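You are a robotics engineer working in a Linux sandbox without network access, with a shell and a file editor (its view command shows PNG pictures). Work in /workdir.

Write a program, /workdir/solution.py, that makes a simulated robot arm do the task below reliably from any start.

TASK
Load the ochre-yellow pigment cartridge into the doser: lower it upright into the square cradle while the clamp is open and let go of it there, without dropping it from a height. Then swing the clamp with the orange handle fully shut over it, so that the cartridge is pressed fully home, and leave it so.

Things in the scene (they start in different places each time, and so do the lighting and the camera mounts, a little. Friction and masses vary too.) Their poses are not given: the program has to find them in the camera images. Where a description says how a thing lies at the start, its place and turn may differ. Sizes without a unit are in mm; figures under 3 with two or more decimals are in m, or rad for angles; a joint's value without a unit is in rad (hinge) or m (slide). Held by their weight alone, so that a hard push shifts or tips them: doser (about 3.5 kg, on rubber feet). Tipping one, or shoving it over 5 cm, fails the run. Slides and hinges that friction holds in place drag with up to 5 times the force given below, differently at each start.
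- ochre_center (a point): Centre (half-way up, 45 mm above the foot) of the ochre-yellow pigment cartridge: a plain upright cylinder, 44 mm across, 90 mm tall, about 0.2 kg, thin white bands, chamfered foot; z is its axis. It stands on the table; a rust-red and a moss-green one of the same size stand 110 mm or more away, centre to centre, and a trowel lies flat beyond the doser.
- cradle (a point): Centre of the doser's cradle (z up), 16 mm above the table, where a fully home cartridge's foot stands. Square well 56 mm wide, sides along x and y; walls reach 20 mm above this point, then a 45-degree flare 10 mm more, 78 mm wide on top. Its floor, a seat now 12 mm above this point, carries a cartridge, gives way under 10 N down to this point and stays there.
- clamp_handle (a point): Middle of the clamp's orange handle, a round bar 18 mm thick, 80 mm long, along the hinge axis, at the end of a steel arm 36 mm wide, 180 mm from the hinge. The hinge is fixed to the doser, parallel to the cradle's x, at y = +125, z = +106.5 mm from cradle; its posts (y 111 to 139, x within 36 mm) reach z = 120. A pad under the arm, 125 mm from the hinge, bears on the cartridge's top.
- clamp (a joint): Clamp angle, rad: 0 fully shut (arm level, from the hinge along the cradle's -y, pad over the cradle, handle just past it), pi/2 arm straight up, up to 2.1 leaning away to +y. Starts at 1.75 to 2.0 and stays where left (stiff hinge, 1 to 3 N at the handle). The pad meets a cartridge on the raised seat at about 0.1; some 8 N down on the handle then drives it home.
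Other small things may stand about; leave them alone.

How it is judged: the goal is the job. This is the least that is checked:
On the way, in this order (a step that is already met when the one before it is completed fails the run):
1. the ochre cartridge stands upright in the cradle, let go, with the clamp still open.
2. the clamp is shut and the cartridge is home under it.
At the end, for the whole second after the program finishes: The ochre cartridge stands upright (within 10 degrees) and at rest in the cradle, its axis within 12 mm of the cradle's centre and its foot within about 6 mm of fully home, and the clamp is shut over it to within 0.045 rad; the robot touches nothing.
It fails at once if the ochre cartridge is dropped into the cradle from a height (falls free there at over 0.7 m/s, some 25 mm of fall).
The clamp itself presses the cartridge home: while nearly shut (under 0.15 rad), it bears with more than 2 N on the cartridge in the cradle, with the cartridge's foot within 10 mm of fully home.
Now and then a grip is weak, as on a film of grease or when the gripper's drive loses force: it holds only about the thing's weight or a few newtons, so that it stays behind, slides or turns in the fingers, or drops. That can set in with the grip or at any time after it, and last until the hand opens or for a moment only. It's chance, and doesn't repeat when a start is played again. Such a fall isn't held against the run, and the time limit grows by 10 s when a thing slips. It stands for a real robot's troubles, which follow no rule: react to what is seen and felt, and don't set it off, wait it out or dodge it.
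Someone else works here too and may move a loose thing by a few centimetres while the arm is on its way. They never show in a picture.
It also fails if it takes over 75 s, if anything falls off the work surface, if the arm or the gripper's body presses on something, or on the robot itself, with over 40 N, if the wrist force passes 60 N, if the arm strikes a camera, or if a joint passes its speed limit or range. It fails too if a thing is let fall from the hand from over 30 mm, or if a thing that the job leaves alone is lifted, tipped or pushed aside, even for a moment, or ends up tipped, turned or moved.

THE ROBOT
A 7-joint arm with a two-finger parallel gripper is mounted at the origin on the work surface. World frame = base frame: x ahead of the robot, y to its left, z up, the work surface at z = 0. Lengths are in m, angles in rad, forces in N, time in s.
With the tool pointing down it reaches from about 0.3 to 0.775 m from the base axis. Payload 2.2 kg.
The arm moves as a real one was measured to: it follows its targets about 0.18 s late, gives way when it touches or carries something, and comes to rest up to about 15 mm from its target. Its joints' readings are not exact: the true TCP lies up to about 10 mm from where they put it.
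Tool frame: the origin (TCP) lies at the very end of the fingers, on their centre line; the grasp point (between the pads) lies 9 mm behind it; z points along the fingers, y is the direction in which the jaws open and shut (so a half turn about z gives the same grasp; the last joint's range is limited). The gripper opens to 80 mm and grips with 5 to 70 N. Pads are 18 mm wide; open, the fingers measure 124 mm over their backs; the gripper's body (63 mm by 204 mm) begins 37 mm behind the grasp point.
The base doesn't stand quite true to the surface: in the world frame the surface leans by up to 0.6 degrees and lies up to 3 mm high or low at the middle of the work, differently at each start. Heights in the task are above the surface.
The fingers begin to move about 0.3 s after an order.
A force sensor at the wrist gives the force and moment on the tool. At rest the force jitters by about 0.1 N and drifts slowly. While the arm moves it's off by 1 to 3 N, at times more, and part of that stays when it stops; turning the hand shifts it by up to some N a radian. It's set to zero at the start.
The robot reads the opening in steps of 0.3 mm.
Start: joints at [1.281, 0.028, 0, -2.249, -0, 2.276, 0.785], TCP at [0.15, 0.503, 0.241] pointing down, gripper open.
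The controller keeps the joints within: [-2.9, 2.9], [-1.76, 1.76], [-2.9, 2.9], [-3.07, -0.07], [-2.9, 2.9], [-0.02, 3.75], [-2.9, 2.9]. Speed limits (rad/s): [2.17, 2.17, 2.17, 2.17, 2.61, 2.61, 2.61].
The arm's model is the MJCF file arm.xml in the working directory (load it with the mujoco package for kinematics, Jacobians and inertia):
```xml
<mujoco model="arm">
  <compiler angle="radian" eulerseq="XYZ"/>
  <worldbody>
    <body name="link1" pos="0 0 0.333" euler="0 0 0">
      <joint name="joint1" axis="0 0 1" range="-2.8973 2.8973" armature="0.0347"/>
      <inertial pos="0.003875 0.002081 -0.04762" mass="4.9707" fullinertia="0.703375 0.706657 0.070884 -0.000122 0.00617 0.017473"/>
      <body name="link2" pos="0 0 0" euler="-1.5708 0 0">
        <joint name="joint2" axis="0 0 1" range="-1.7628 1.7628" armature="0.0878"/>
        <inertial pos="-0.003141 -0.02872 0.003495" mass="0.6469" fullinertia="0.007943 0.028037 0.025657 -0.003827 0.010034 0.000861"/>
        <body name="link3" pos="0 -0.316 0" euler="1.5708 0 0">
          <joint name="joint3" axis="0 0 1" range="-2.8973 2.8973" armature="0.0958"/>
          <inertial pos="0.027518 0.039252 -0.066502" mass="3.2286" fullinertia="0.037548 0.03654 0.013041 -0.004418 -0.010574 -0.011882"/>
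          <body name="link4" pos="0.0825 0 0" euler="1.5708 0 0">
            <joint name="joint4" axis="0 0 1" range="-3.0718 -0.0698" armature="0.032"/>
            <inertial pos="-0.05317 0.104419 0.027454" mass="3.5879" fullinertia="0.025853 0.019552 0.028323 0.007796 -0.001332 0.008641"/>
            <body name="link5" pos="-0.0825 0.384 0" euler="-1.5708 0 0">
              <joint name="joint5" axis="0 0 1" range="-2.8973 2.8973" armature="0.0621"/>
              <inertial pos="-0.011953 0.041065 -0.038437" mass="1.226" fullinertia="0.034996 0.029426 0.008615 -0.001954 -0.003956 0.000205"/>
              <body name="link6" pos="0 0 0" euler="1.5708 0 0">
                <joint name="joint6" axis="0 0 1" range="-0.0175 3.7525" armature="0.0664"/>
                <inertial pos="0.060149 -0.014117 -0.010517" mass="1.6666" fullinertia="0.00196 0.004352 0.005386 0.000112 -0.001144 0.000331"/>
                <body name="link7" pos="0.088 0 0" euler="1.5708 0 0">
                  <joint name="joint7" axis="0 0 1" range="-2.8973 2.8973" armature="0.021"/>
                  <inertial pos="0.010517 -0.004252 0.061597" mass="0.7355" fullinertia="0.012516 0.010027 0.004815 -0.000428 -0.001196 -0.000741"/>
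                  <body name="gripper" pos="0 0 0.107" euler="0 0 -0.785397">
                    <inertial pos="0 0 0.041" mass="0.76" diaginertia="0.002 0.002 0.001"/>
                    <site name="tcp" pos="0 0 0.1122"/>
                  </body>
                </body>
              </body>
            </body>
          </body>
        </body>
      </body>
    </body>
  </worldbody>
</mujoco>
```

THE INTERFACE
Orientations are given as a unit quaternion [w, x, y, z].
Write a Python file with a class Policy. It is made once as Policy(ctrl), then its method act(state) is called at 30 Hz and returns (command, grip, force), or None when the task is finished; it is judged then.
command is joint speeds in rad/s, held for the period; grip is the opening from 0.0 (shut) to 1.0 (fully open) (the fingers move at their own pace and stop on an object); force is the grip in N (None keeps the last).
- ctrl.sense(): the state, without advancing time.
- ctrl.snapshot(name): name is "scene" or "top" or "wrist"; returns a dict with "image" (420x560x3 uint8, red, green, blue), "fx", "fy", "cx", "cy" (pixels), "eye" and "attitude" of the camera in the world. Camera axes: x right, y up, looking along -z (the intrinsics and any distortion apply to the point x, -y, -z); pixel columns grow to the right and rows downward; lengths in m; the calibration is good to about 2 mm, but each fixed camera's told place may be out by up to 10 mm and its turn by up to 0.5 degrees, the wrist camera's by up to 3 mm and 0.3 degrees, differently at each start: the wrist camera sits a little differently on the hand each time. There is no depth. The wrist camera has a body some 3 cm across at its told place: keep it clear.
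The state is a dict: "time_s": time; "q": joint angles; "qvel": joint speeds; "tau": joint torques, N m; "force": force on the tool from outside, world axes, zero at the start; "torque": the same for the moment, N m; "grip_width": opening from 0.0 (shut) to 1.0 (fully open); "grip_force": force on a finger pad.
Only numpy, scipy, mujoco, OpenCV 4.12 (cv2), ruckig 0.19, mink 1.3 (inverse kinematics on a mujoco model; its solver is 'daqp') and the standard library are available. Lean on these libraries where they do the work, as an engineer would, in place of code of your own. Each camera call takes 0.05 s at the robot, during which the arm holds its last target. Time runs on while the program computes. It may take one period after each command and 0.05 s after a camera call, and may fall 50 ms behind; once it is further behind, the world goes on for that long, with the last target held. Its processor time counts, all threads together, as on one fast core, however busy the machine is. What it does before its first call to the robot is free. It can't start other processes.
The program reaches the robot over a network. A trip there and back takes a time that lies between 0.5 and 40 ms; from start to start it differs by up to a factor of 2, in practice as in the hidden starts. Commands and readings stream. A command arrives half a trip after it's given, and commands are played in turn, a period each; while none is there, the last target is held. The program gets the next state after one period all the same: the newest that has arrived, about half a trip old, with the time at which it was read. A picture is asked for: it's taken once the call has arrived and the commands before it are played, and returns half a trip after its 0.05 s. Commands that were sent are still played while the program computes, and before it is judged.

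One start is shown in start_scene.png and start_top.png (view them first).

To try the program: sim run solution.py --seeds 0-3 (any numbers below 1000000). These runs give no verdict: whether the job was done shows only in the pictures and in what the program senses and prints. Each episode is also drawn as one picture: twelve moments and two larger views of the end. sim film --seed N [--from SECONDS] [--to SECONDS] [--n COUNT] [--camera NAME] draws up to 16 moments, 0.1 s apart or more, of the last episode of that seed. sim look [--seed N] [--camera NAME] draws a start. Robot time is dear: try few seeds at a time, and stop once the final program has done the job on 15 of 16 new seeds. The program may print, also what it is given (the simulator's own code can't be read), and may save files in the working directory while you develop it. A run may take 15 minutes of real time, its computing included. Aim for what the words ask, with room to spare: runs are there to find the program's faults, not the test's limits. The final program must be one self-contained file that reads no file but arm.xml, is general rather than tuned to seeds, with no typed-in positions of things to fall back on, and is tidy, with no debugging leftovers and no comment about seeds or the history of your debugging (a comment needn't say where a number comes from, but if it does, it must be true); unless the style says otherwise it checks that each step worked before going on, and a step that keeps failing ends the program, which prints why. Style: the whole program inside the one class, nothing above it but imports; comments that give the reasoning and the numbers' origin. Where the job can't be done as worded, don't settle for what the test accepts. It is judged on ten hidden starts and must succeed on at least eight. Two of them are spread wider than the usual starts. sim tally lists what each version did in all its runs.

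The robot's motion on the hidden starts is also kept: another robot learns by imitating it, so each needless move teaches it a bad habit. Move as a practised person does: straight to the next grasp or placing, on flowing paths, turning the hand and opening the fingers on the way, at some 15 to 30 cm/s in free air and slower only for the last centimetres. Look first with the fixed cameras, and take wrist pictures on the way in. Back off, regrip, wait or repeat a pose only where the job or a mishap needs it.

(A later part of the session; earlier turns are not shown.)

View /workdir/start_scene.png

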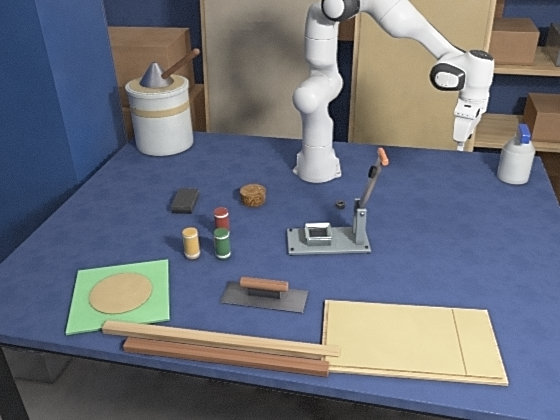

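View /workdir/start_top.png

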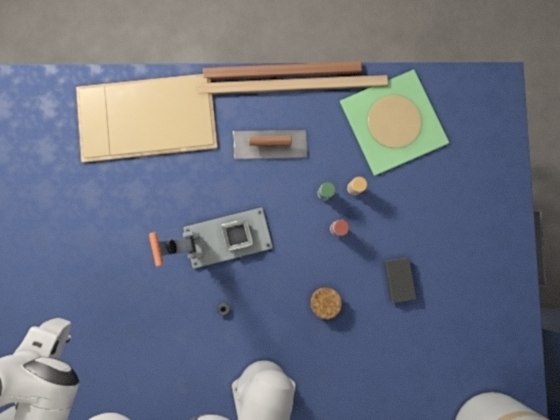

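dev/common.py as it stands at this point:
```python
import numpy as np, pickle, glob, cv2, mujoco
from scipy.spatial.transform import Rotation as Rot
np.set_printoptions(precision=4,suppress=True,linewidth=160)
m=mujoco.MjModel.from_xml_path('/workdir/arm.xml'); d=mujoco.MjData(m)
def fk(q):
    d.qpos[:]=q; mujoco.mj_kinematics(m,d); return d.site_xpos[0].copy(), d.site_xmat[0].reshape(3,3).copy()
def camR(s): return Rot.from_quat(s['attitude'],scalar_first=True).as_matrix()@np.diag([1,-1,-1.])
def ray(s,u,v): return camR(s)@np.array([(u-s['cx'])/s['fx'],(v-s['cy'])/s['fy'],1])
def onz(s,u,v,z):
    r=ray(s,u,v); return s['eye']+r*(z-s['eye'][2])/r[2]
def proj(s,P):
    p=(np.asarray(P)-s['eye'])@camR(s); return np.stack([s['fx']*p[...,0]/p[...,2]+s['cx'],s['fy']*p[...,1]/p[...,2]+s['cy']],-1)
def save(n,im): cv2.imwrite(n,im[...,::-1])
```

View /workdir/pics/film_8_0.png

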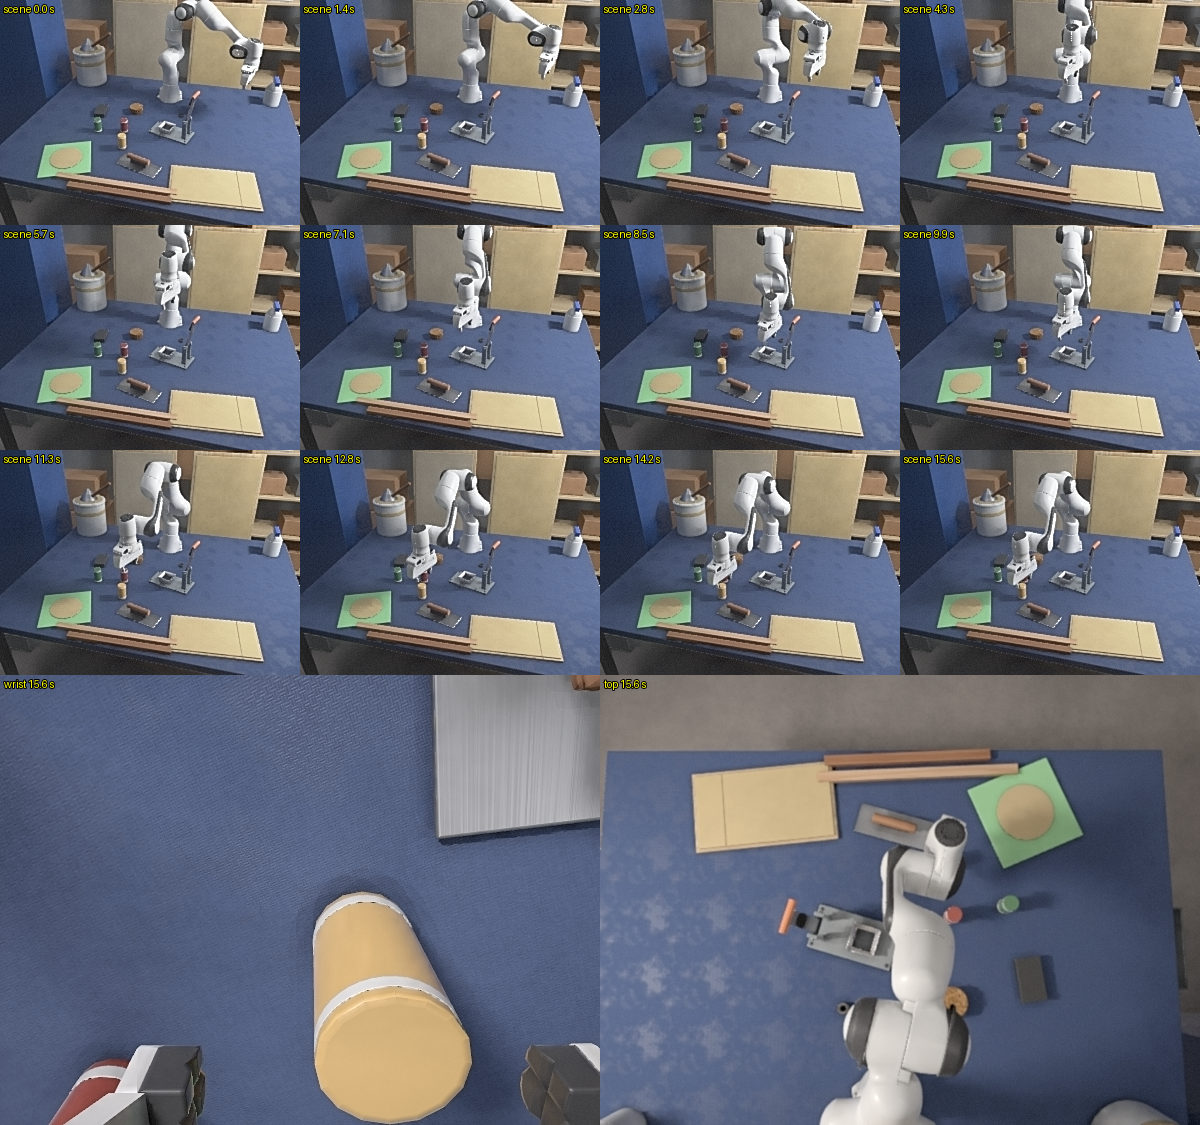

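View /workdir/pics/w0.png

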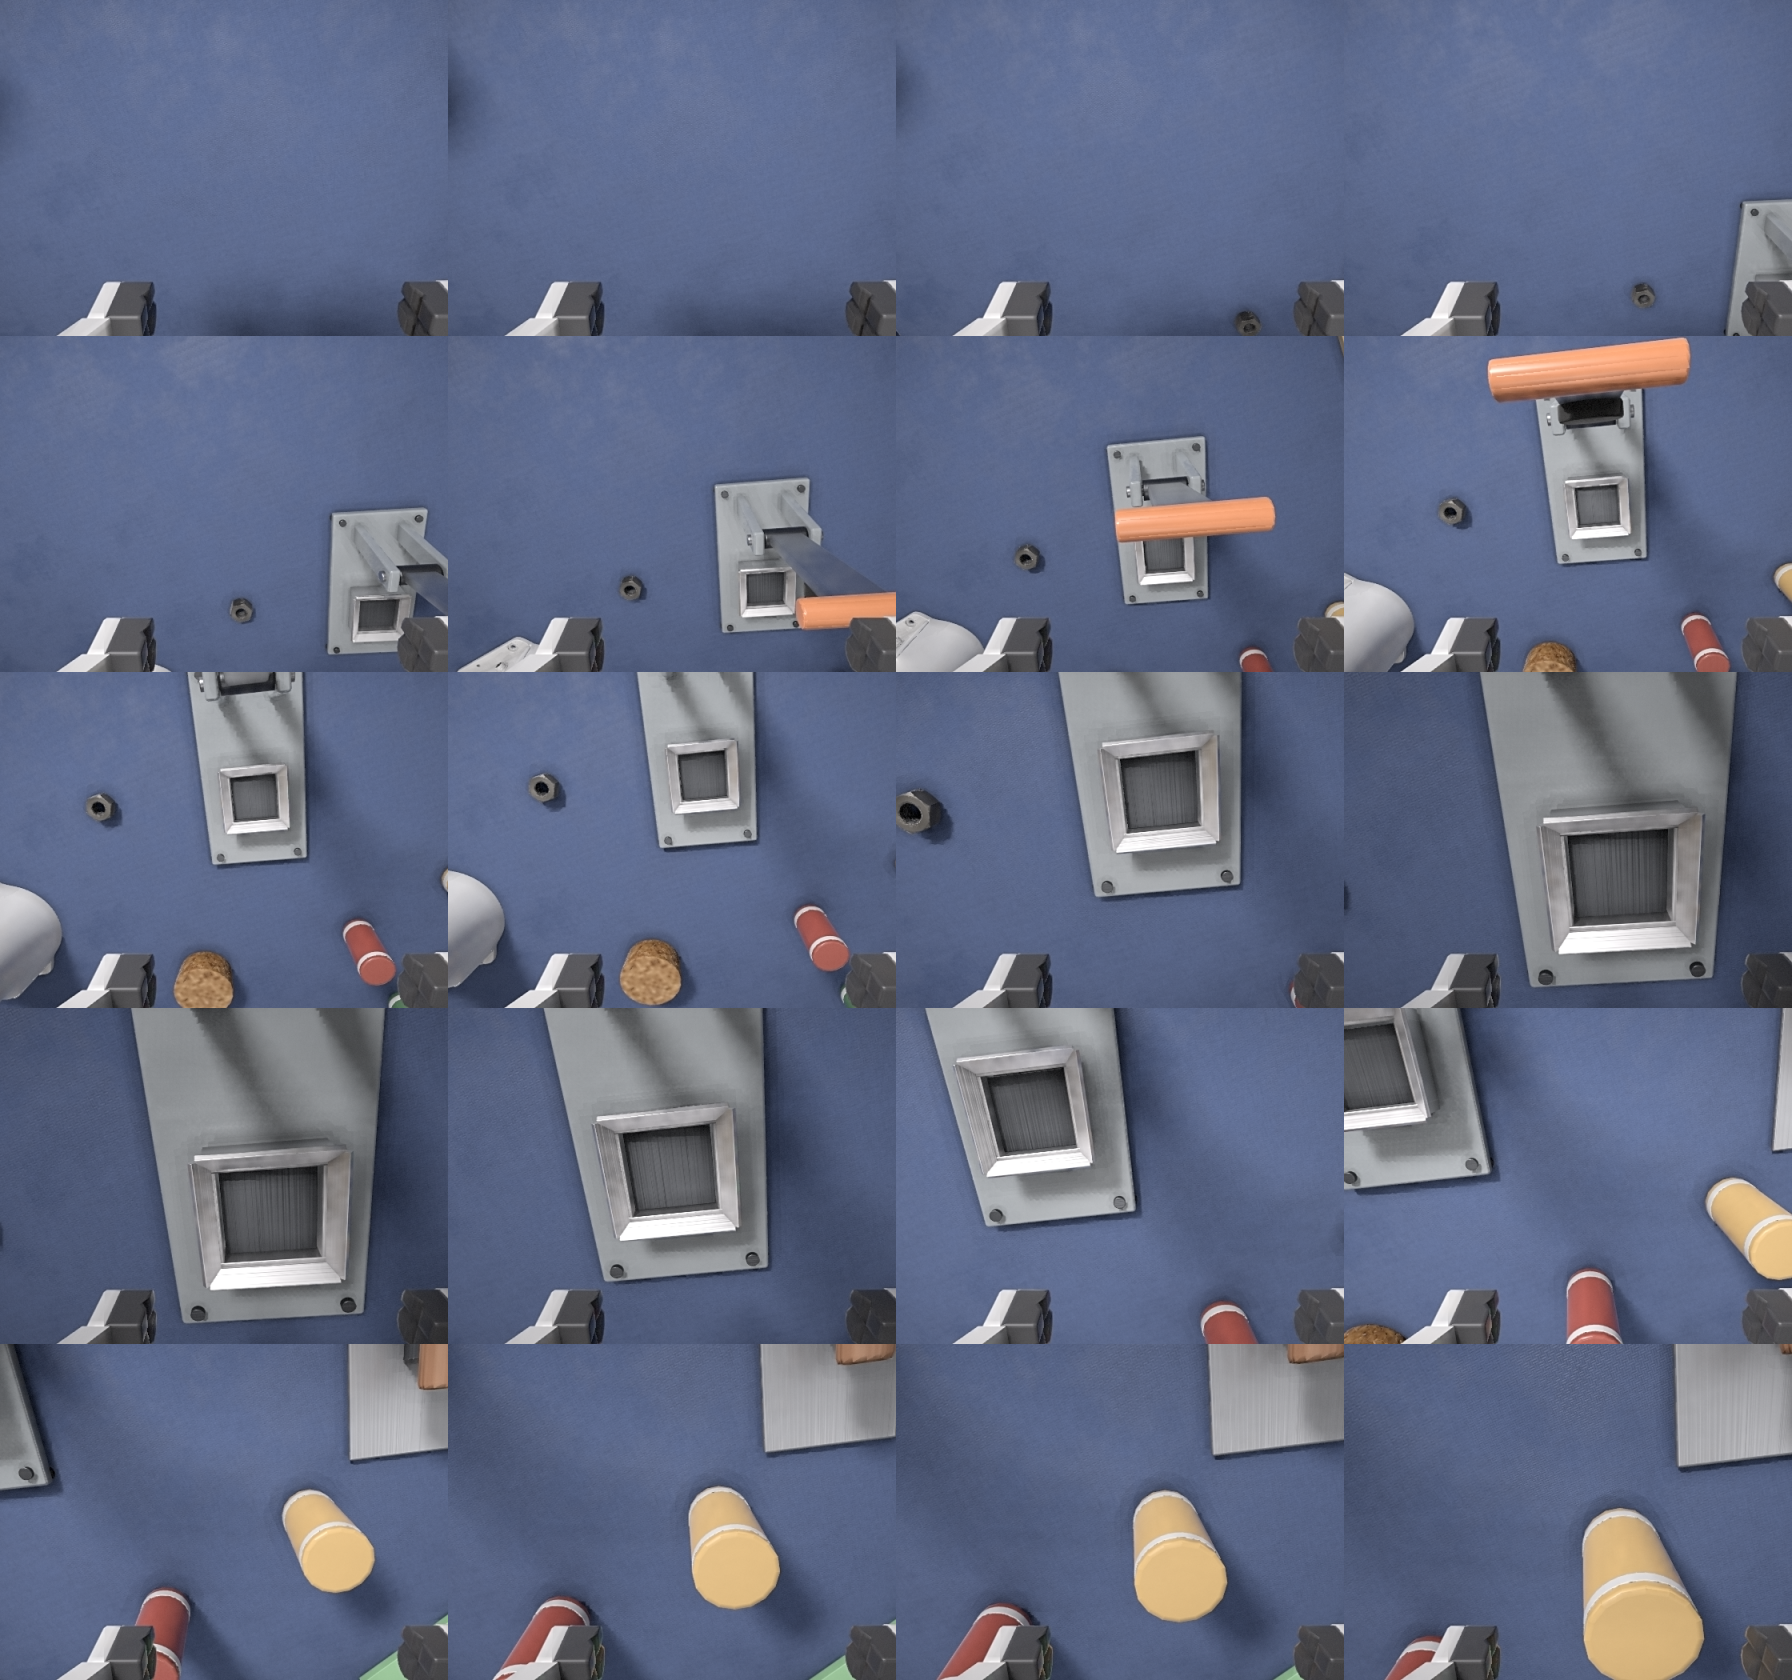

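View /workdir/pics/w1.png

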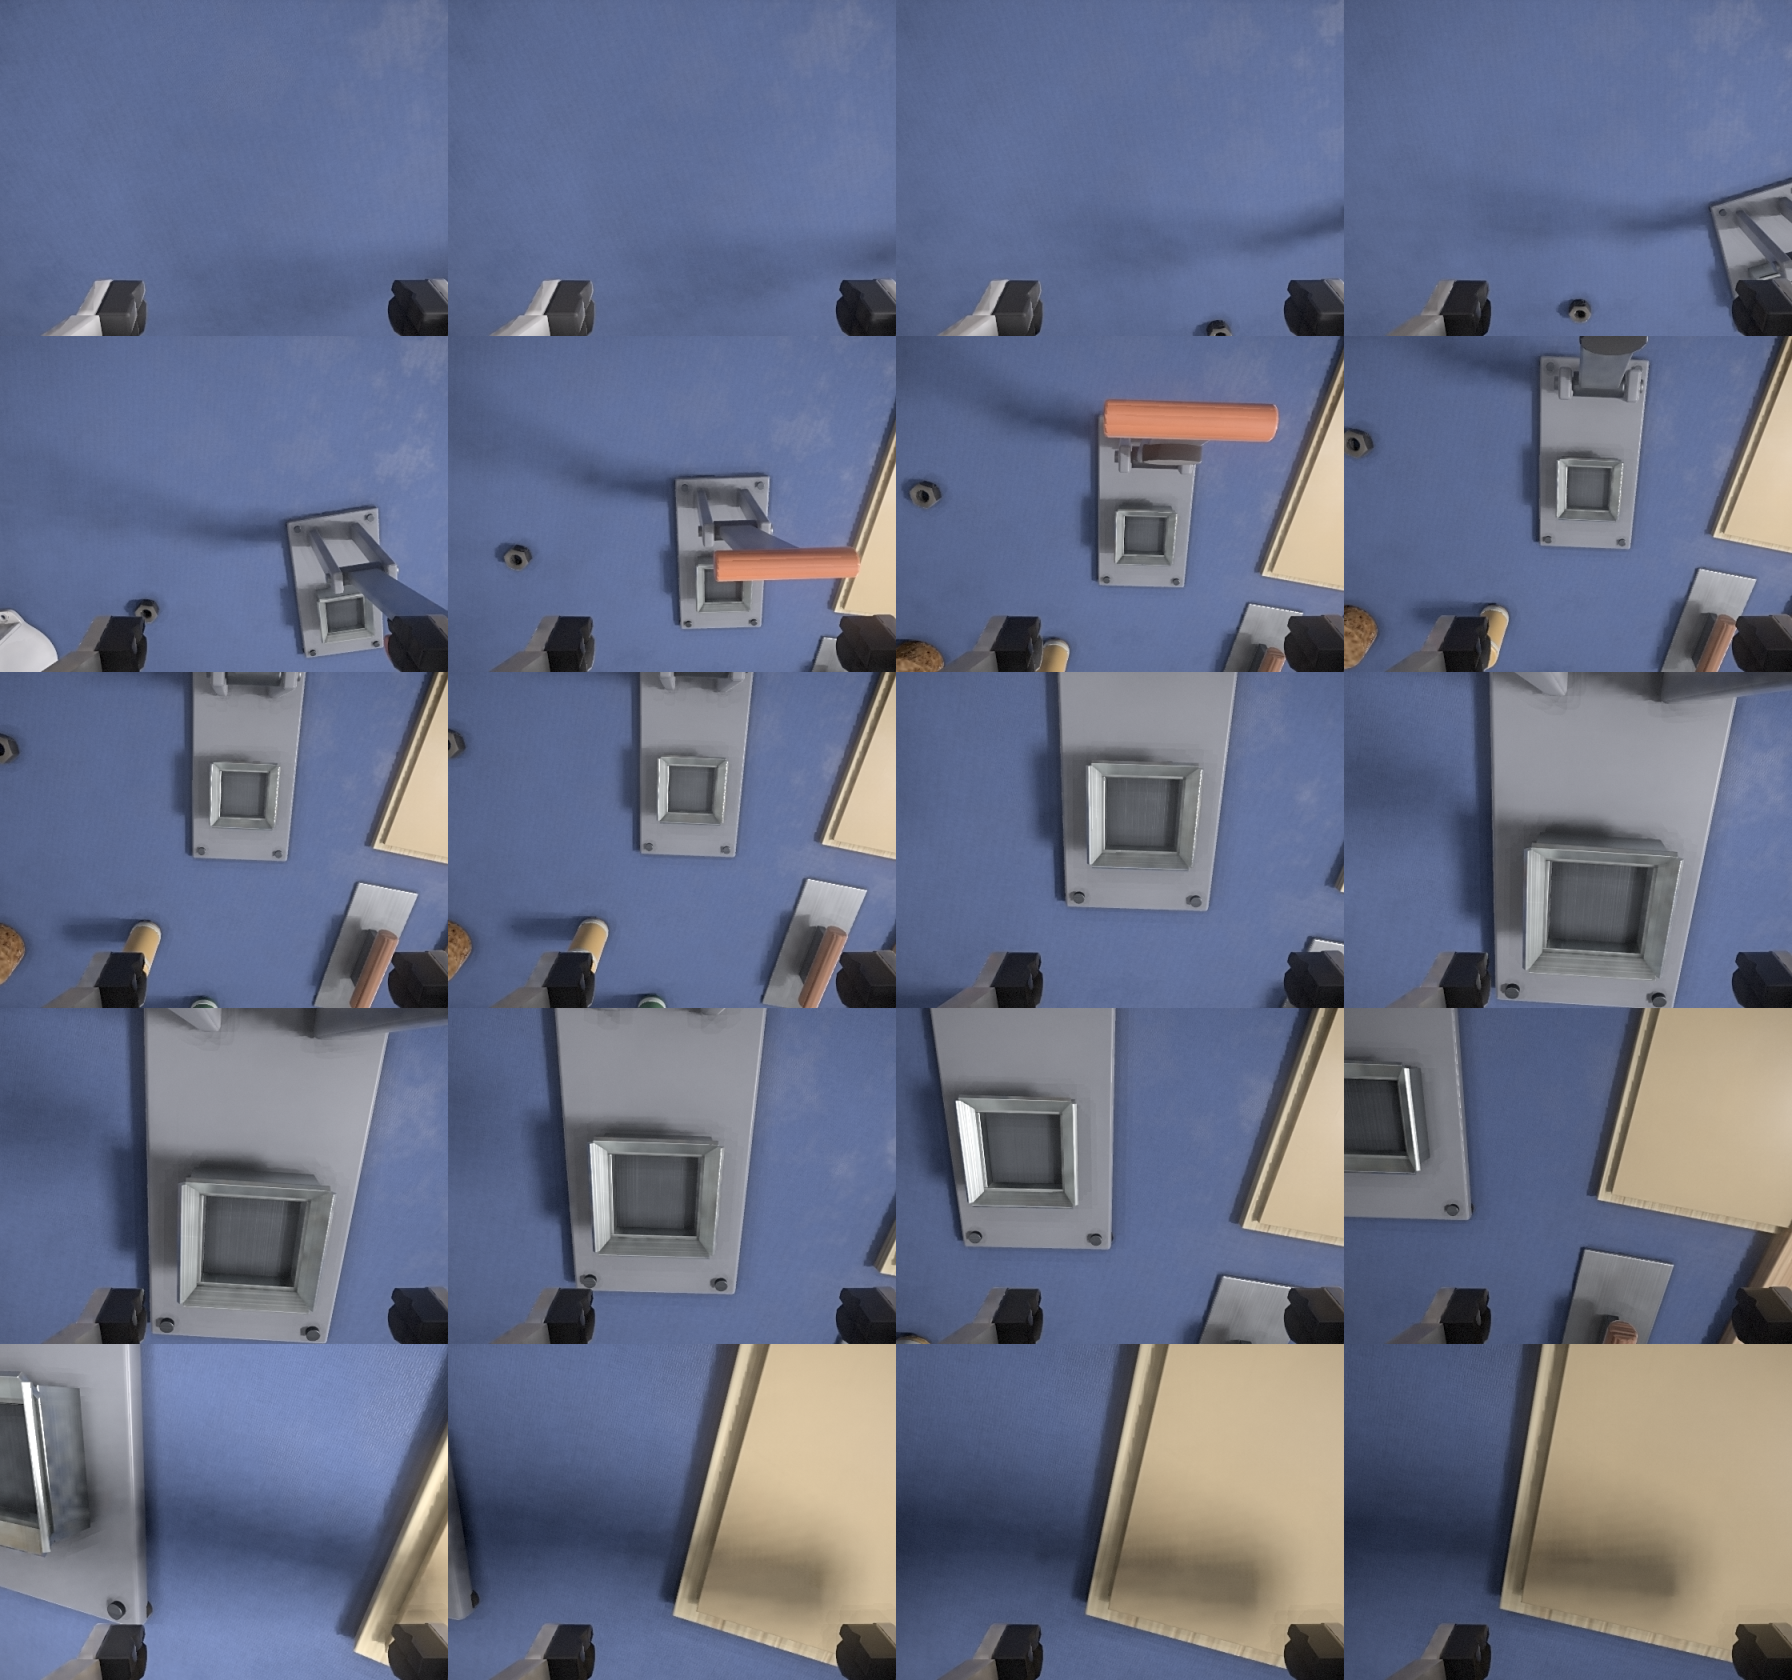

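```bash
cd /workdir/dev; cat > v3.py <<'E'
from common import *
from scipy.optimize import least_squares
F=sorted(glob.glob('../data/p1*'))
for f in F:
    log,pics,info=pickle.load(open(f,'rb')); log=log[:290] if info[0][0]>.8 else log
    t=np.array([l['time_s'] for l in log]); q=np.array([l['q'] for l in log]); qt=np.array([l['qt'] for l in log]); qv=np.array([l['qvel'] for l in log])
    e=np.vstack([qt[:1],qt[:-1]])-q
    ok=np.r_[False,False,False,[abs(t[i]-t[i-3]-.1)<.005 for i in range(3,len(t))]]
    for j in range(7):
        k=ok&(abs(qv[:,j])>.02)
        if k.sum()>10:
            A=np.c_[qv[k,j],np.sign(qv[k,j]),np.ones(k.sum())]; x=np.linalg.lstsq(A,e[k,j])[0]; print(j,x,np.std(A@x-e[k,j]))
    print(np.diff([l['cpu'] for l in log]).mean())
log,pics,info=pickle.load(open(F[0],'rb'))
for i in (-1,-3,13,12):
    im=pics[i]['image']; save(f'../pics/z{i}.png',cv2.resize(im,None,fx=2,fy=2,interpolation=cv2.INTER_CUBIC))
hsv=cv2.cvtColor(pics[-1]['image'],cv2.COLOR_RGB2HSV); print(hsv[200:420:5,345])
log,pics,info=pickle.load(open(F[1],'rb'));hsv=cv2.cvtColor(pics[-1]['image'],cv2.COLOR_RGB2HSV); print(hsv[20:320:30,445])
E
python v3.py
```

View /workdir/pics/z13.png

```text
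0 [ 0.1946  0.0072 -0.0024] 0.005398902852356542
1 [ 0.2321  0.0124 -0.0033] 0.01794875948893832
3 [0.2687 0.0073 0.0089] 0.01638099562143245
5 [ 0.178   0.0235 -0.012 ] 0.012805738996114507
6 [ 0.1935  0.0231 -0.0008] 0.005101818616872902
0.0015777022997416018
0 [ 0.1949  0.0051 -0.0027] 0.004780168829511646
1 [ 0.335  -0.0084 -0.003 ] 0.021560894281316547
3 [0.3116 0.0023 0.013 ] 0.013120621866479071
5 [ 0.1996  0.0242 -0.0139] 0.012334314160989273
6 [ 0.1978  0.0218 -0.0018] 0.008191924999436037
0.0016529337266435985
[[112  86 104]
 [ 12  21 160]
 [ 10   7 212]
 [ 17  51 210]
 [ 18 100 216]
 [ 18 105 216]
 [ 18 105 217]
 [ 18 106 217]
 [ 18 105 219]
 [ 18 106 219]
 [ 18 106 221]
 [ 18 107 225]
 [ 18 106 226]
 [ 18 106 227]
 [ 18 106 224]
 [ 18 106 224]
 [ 18 106 224]
 [ 18 105 223]
 [ 17  37 222]
 [150   1 226]
 [ 17  36 250]
 [ 18 107 217]
 [ 18  85 254]
 [ 18  96 225]
 [ 18 104 213]
 [ 18 105 212]
 [ 18 104 213]
 [ 18 104 214]
 [ 18 104 213]
 [ 18 105 214]
 [ 18 104 215]
 [ 18 105 214]
 [ 18 106 215]
 [ 18 105 216]
 [ 18 105 218]
 [ 18 105 218]
 [ 18 106 216]
 [ 18 106 217]
 [ 18 105 217]
 [ 18 107 215]
 [ 18 105 214]
 [ 18 107 213]
 [ 18 107 213]
 [ 18 105 213]]
[[ 19  65 181]
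 [ 19  63 185]
 [ 18  64 184]
 [ 19  64 186]
 [ 19  67 184]
 [ 18  67 187]
 [ 19  67 187]
 [ 19  67 178]
 [ 19  70 164]
 [ 18  68 164]]
```

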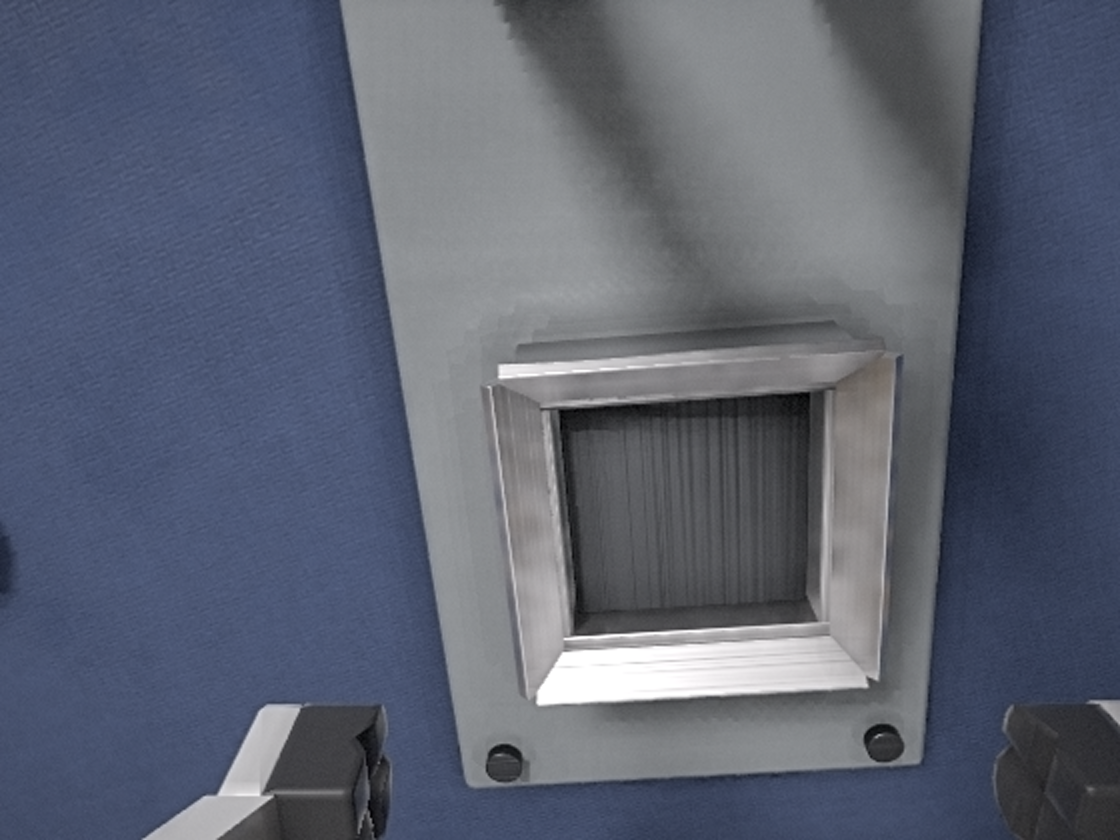

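```bash
cd /workdir/dev; cat > v4.py <<'E'
from common import *
F=sorted(glob.glob('../data/p1*'))
rows=[]
for f in F:
    log,pics,info=pickle.load(open(f,'rb')); och,cr,a=info
    row=[]
    for i,z in ((9 if och[0]<.8 else 8,.016),(12,.016),(13,.016),(13,.046)):
        s=pics[i]
        X,Y=np.meshgrid(np.arange(-.1,.1,.0005),np.arange(.19,-.11,-.0005))
        P=np.stack([cr[0]+X*np.cos(a)-Y*np.sin(a),cr[1]+X*np.sin(a)+Y*np.cos(a),0*X+z],-1); p=proj(s,P).astype(np.float32)
        row.append(cv2.remap(s['image'],p[...,0],p[...,1],1))
    rows.append(np.hstack(row))
save('../pics/a.png',np.vstack(rows))
E
python v4.py
```

View /workdir/pics/a.png

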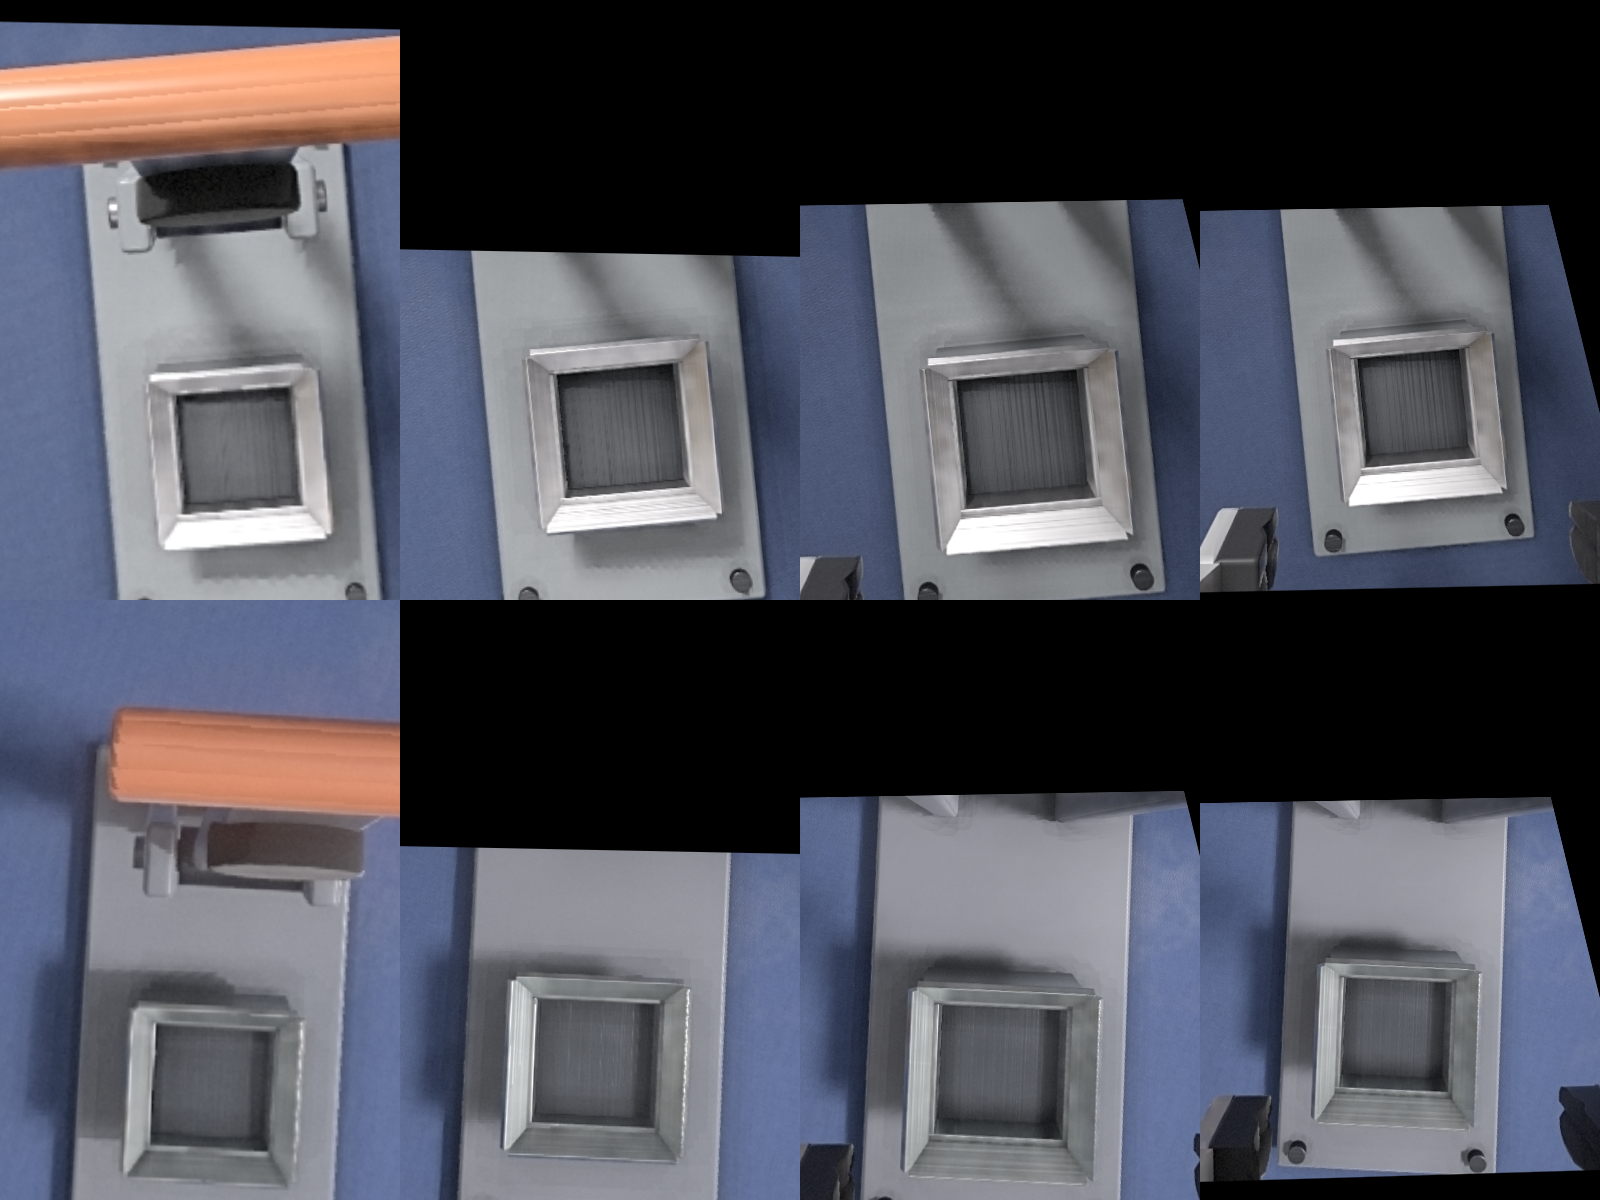

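```bash
cd /workdir/dev; cat > v5.py <<'E'
from common import *
from scipy.optimize import least_squares
F=sorted(glob.glob('../data/p1*'))
R=[];Y=[];ID=[]
for f in F:
    log,pics,info=pickle.load(open(f,'rb')); log=log[:290] if info[0][0]>.8 else log
    t=np.array([l['time_s'] for l in log])
    for i in range(3,len(log)-1):
        if abs(t[i+1]-t[i-3]-4/30)>.005: continue
        l=log[i]; d.qpos[:]=l['q']; d.qvel[:]=l['qvel']; mujoco.mj_forward(m,d)
        J=np.zeros((6,7)); mujoco.mj_jacSite(m,d,J[:3],J[3:],0); M=np.zeros((7,7)); mujoco.mj_fullM(m,M,d.qM) if hasattr(d,'qM') else mujoco.mj_fullM(m,d,M)
        e=log[i-1]['qt']-l['q']; v=l['qvel']; a=(log[i+1]['qvel']-log[i-1]['qvel'])*15
        A=np.hstack([np.diag(e),-np.diag(v),(J[:3].T@J[:3]@e)[:,None],(J[3:].T@J[3:]@e)[:,None],-(J[:3].T@J[:3]@v)[:,None],-(J[3:].T@J[3:]@v)[:,None],np.eye(7)])
        R.append(A);Y.append(l['tau']-d.qfrc_bias); ID.append((v,l['tau']-d.qfrc_bias-M@a))
A=np.vstack(R);y=np.concatenate(Y);x=np.linalg.lstsq(A,y)[0];print(x[:7],x[7:14],x[14:18],x[18:],(A@x-y).reshape(-1,7).std(0),y.reshape(-1,7).std(0))
v=np.array([a for a,b in ID]);r=np.array([b for a,b in ID])
for j in range(7):
    k=abs(v[:,j])>.02
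    if k.sum()>9: print(j,np.linalg.lstsq(np.c_[v[k,j],np.sign(v[k,j]),np.ones(k.sum())],r[k,j])[0])
E
python v5.py
```

```text
Traceback (most recent call last):
  File "/workdir/dev/v5.py", line 11, in <module>
    J=np.zeros((6,7)); mujoco.mj_jacSite(m,d,J[:3],J[3:],0); M=np.zeros((7,7)); mujoco.mj_fullM(m,M,d.qM) if hasattr(d,'qM') else mujoco.mj_fullM(m,d,M)
                                                                                ~~~~~~~~~~~~~~~^^^^^^^^^^
TypeError: mj_fullM(): incompatible function arguments. The following argument types are supported:
    1. (m: mujoco._structs.MjModel, d: mujoco._structs.MjData, dst: typing.Annotated[numpy.typing.NDArray[numpy.float64], "[m, n]", "flags.writeable", "flags.c_contiguous"]) -> None

Invoked with: <mujoco._structs.MjModel object at 0x7f0a6a1bec30>, array([[0., 0., 0., 0., 0., 0., 0.],
       [0., 0., 0., 0., 0., 0., 0.],
       [0., 0., 0., 0., 0., 0., 0.],
       [0., 0., 0., 0., 0., 0., 0.],
       [0., 0., 0., 0., 0., 0., 0.],
       [0., 0., 0., 0., 0., 0., 0.],
       [0., 0., 0., 0., 0., 0., 0.]]), array([ 1.4199,  1.9761, -0.0219,  1.3552, -0.0214,  1.2726,  1.0744, -0.0115, -0.9069, -0.012 ,  0.09  ,  0.0222, -0.0234, -0.0136, -0.0244,  0.1234, -0.0004,
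        0.1736,  0.0017, -0.1386,  0.0016,  0.0269, -0.0016,  0.0037, -0.0022, -0.0099,  0.0012, -0.0099])
```

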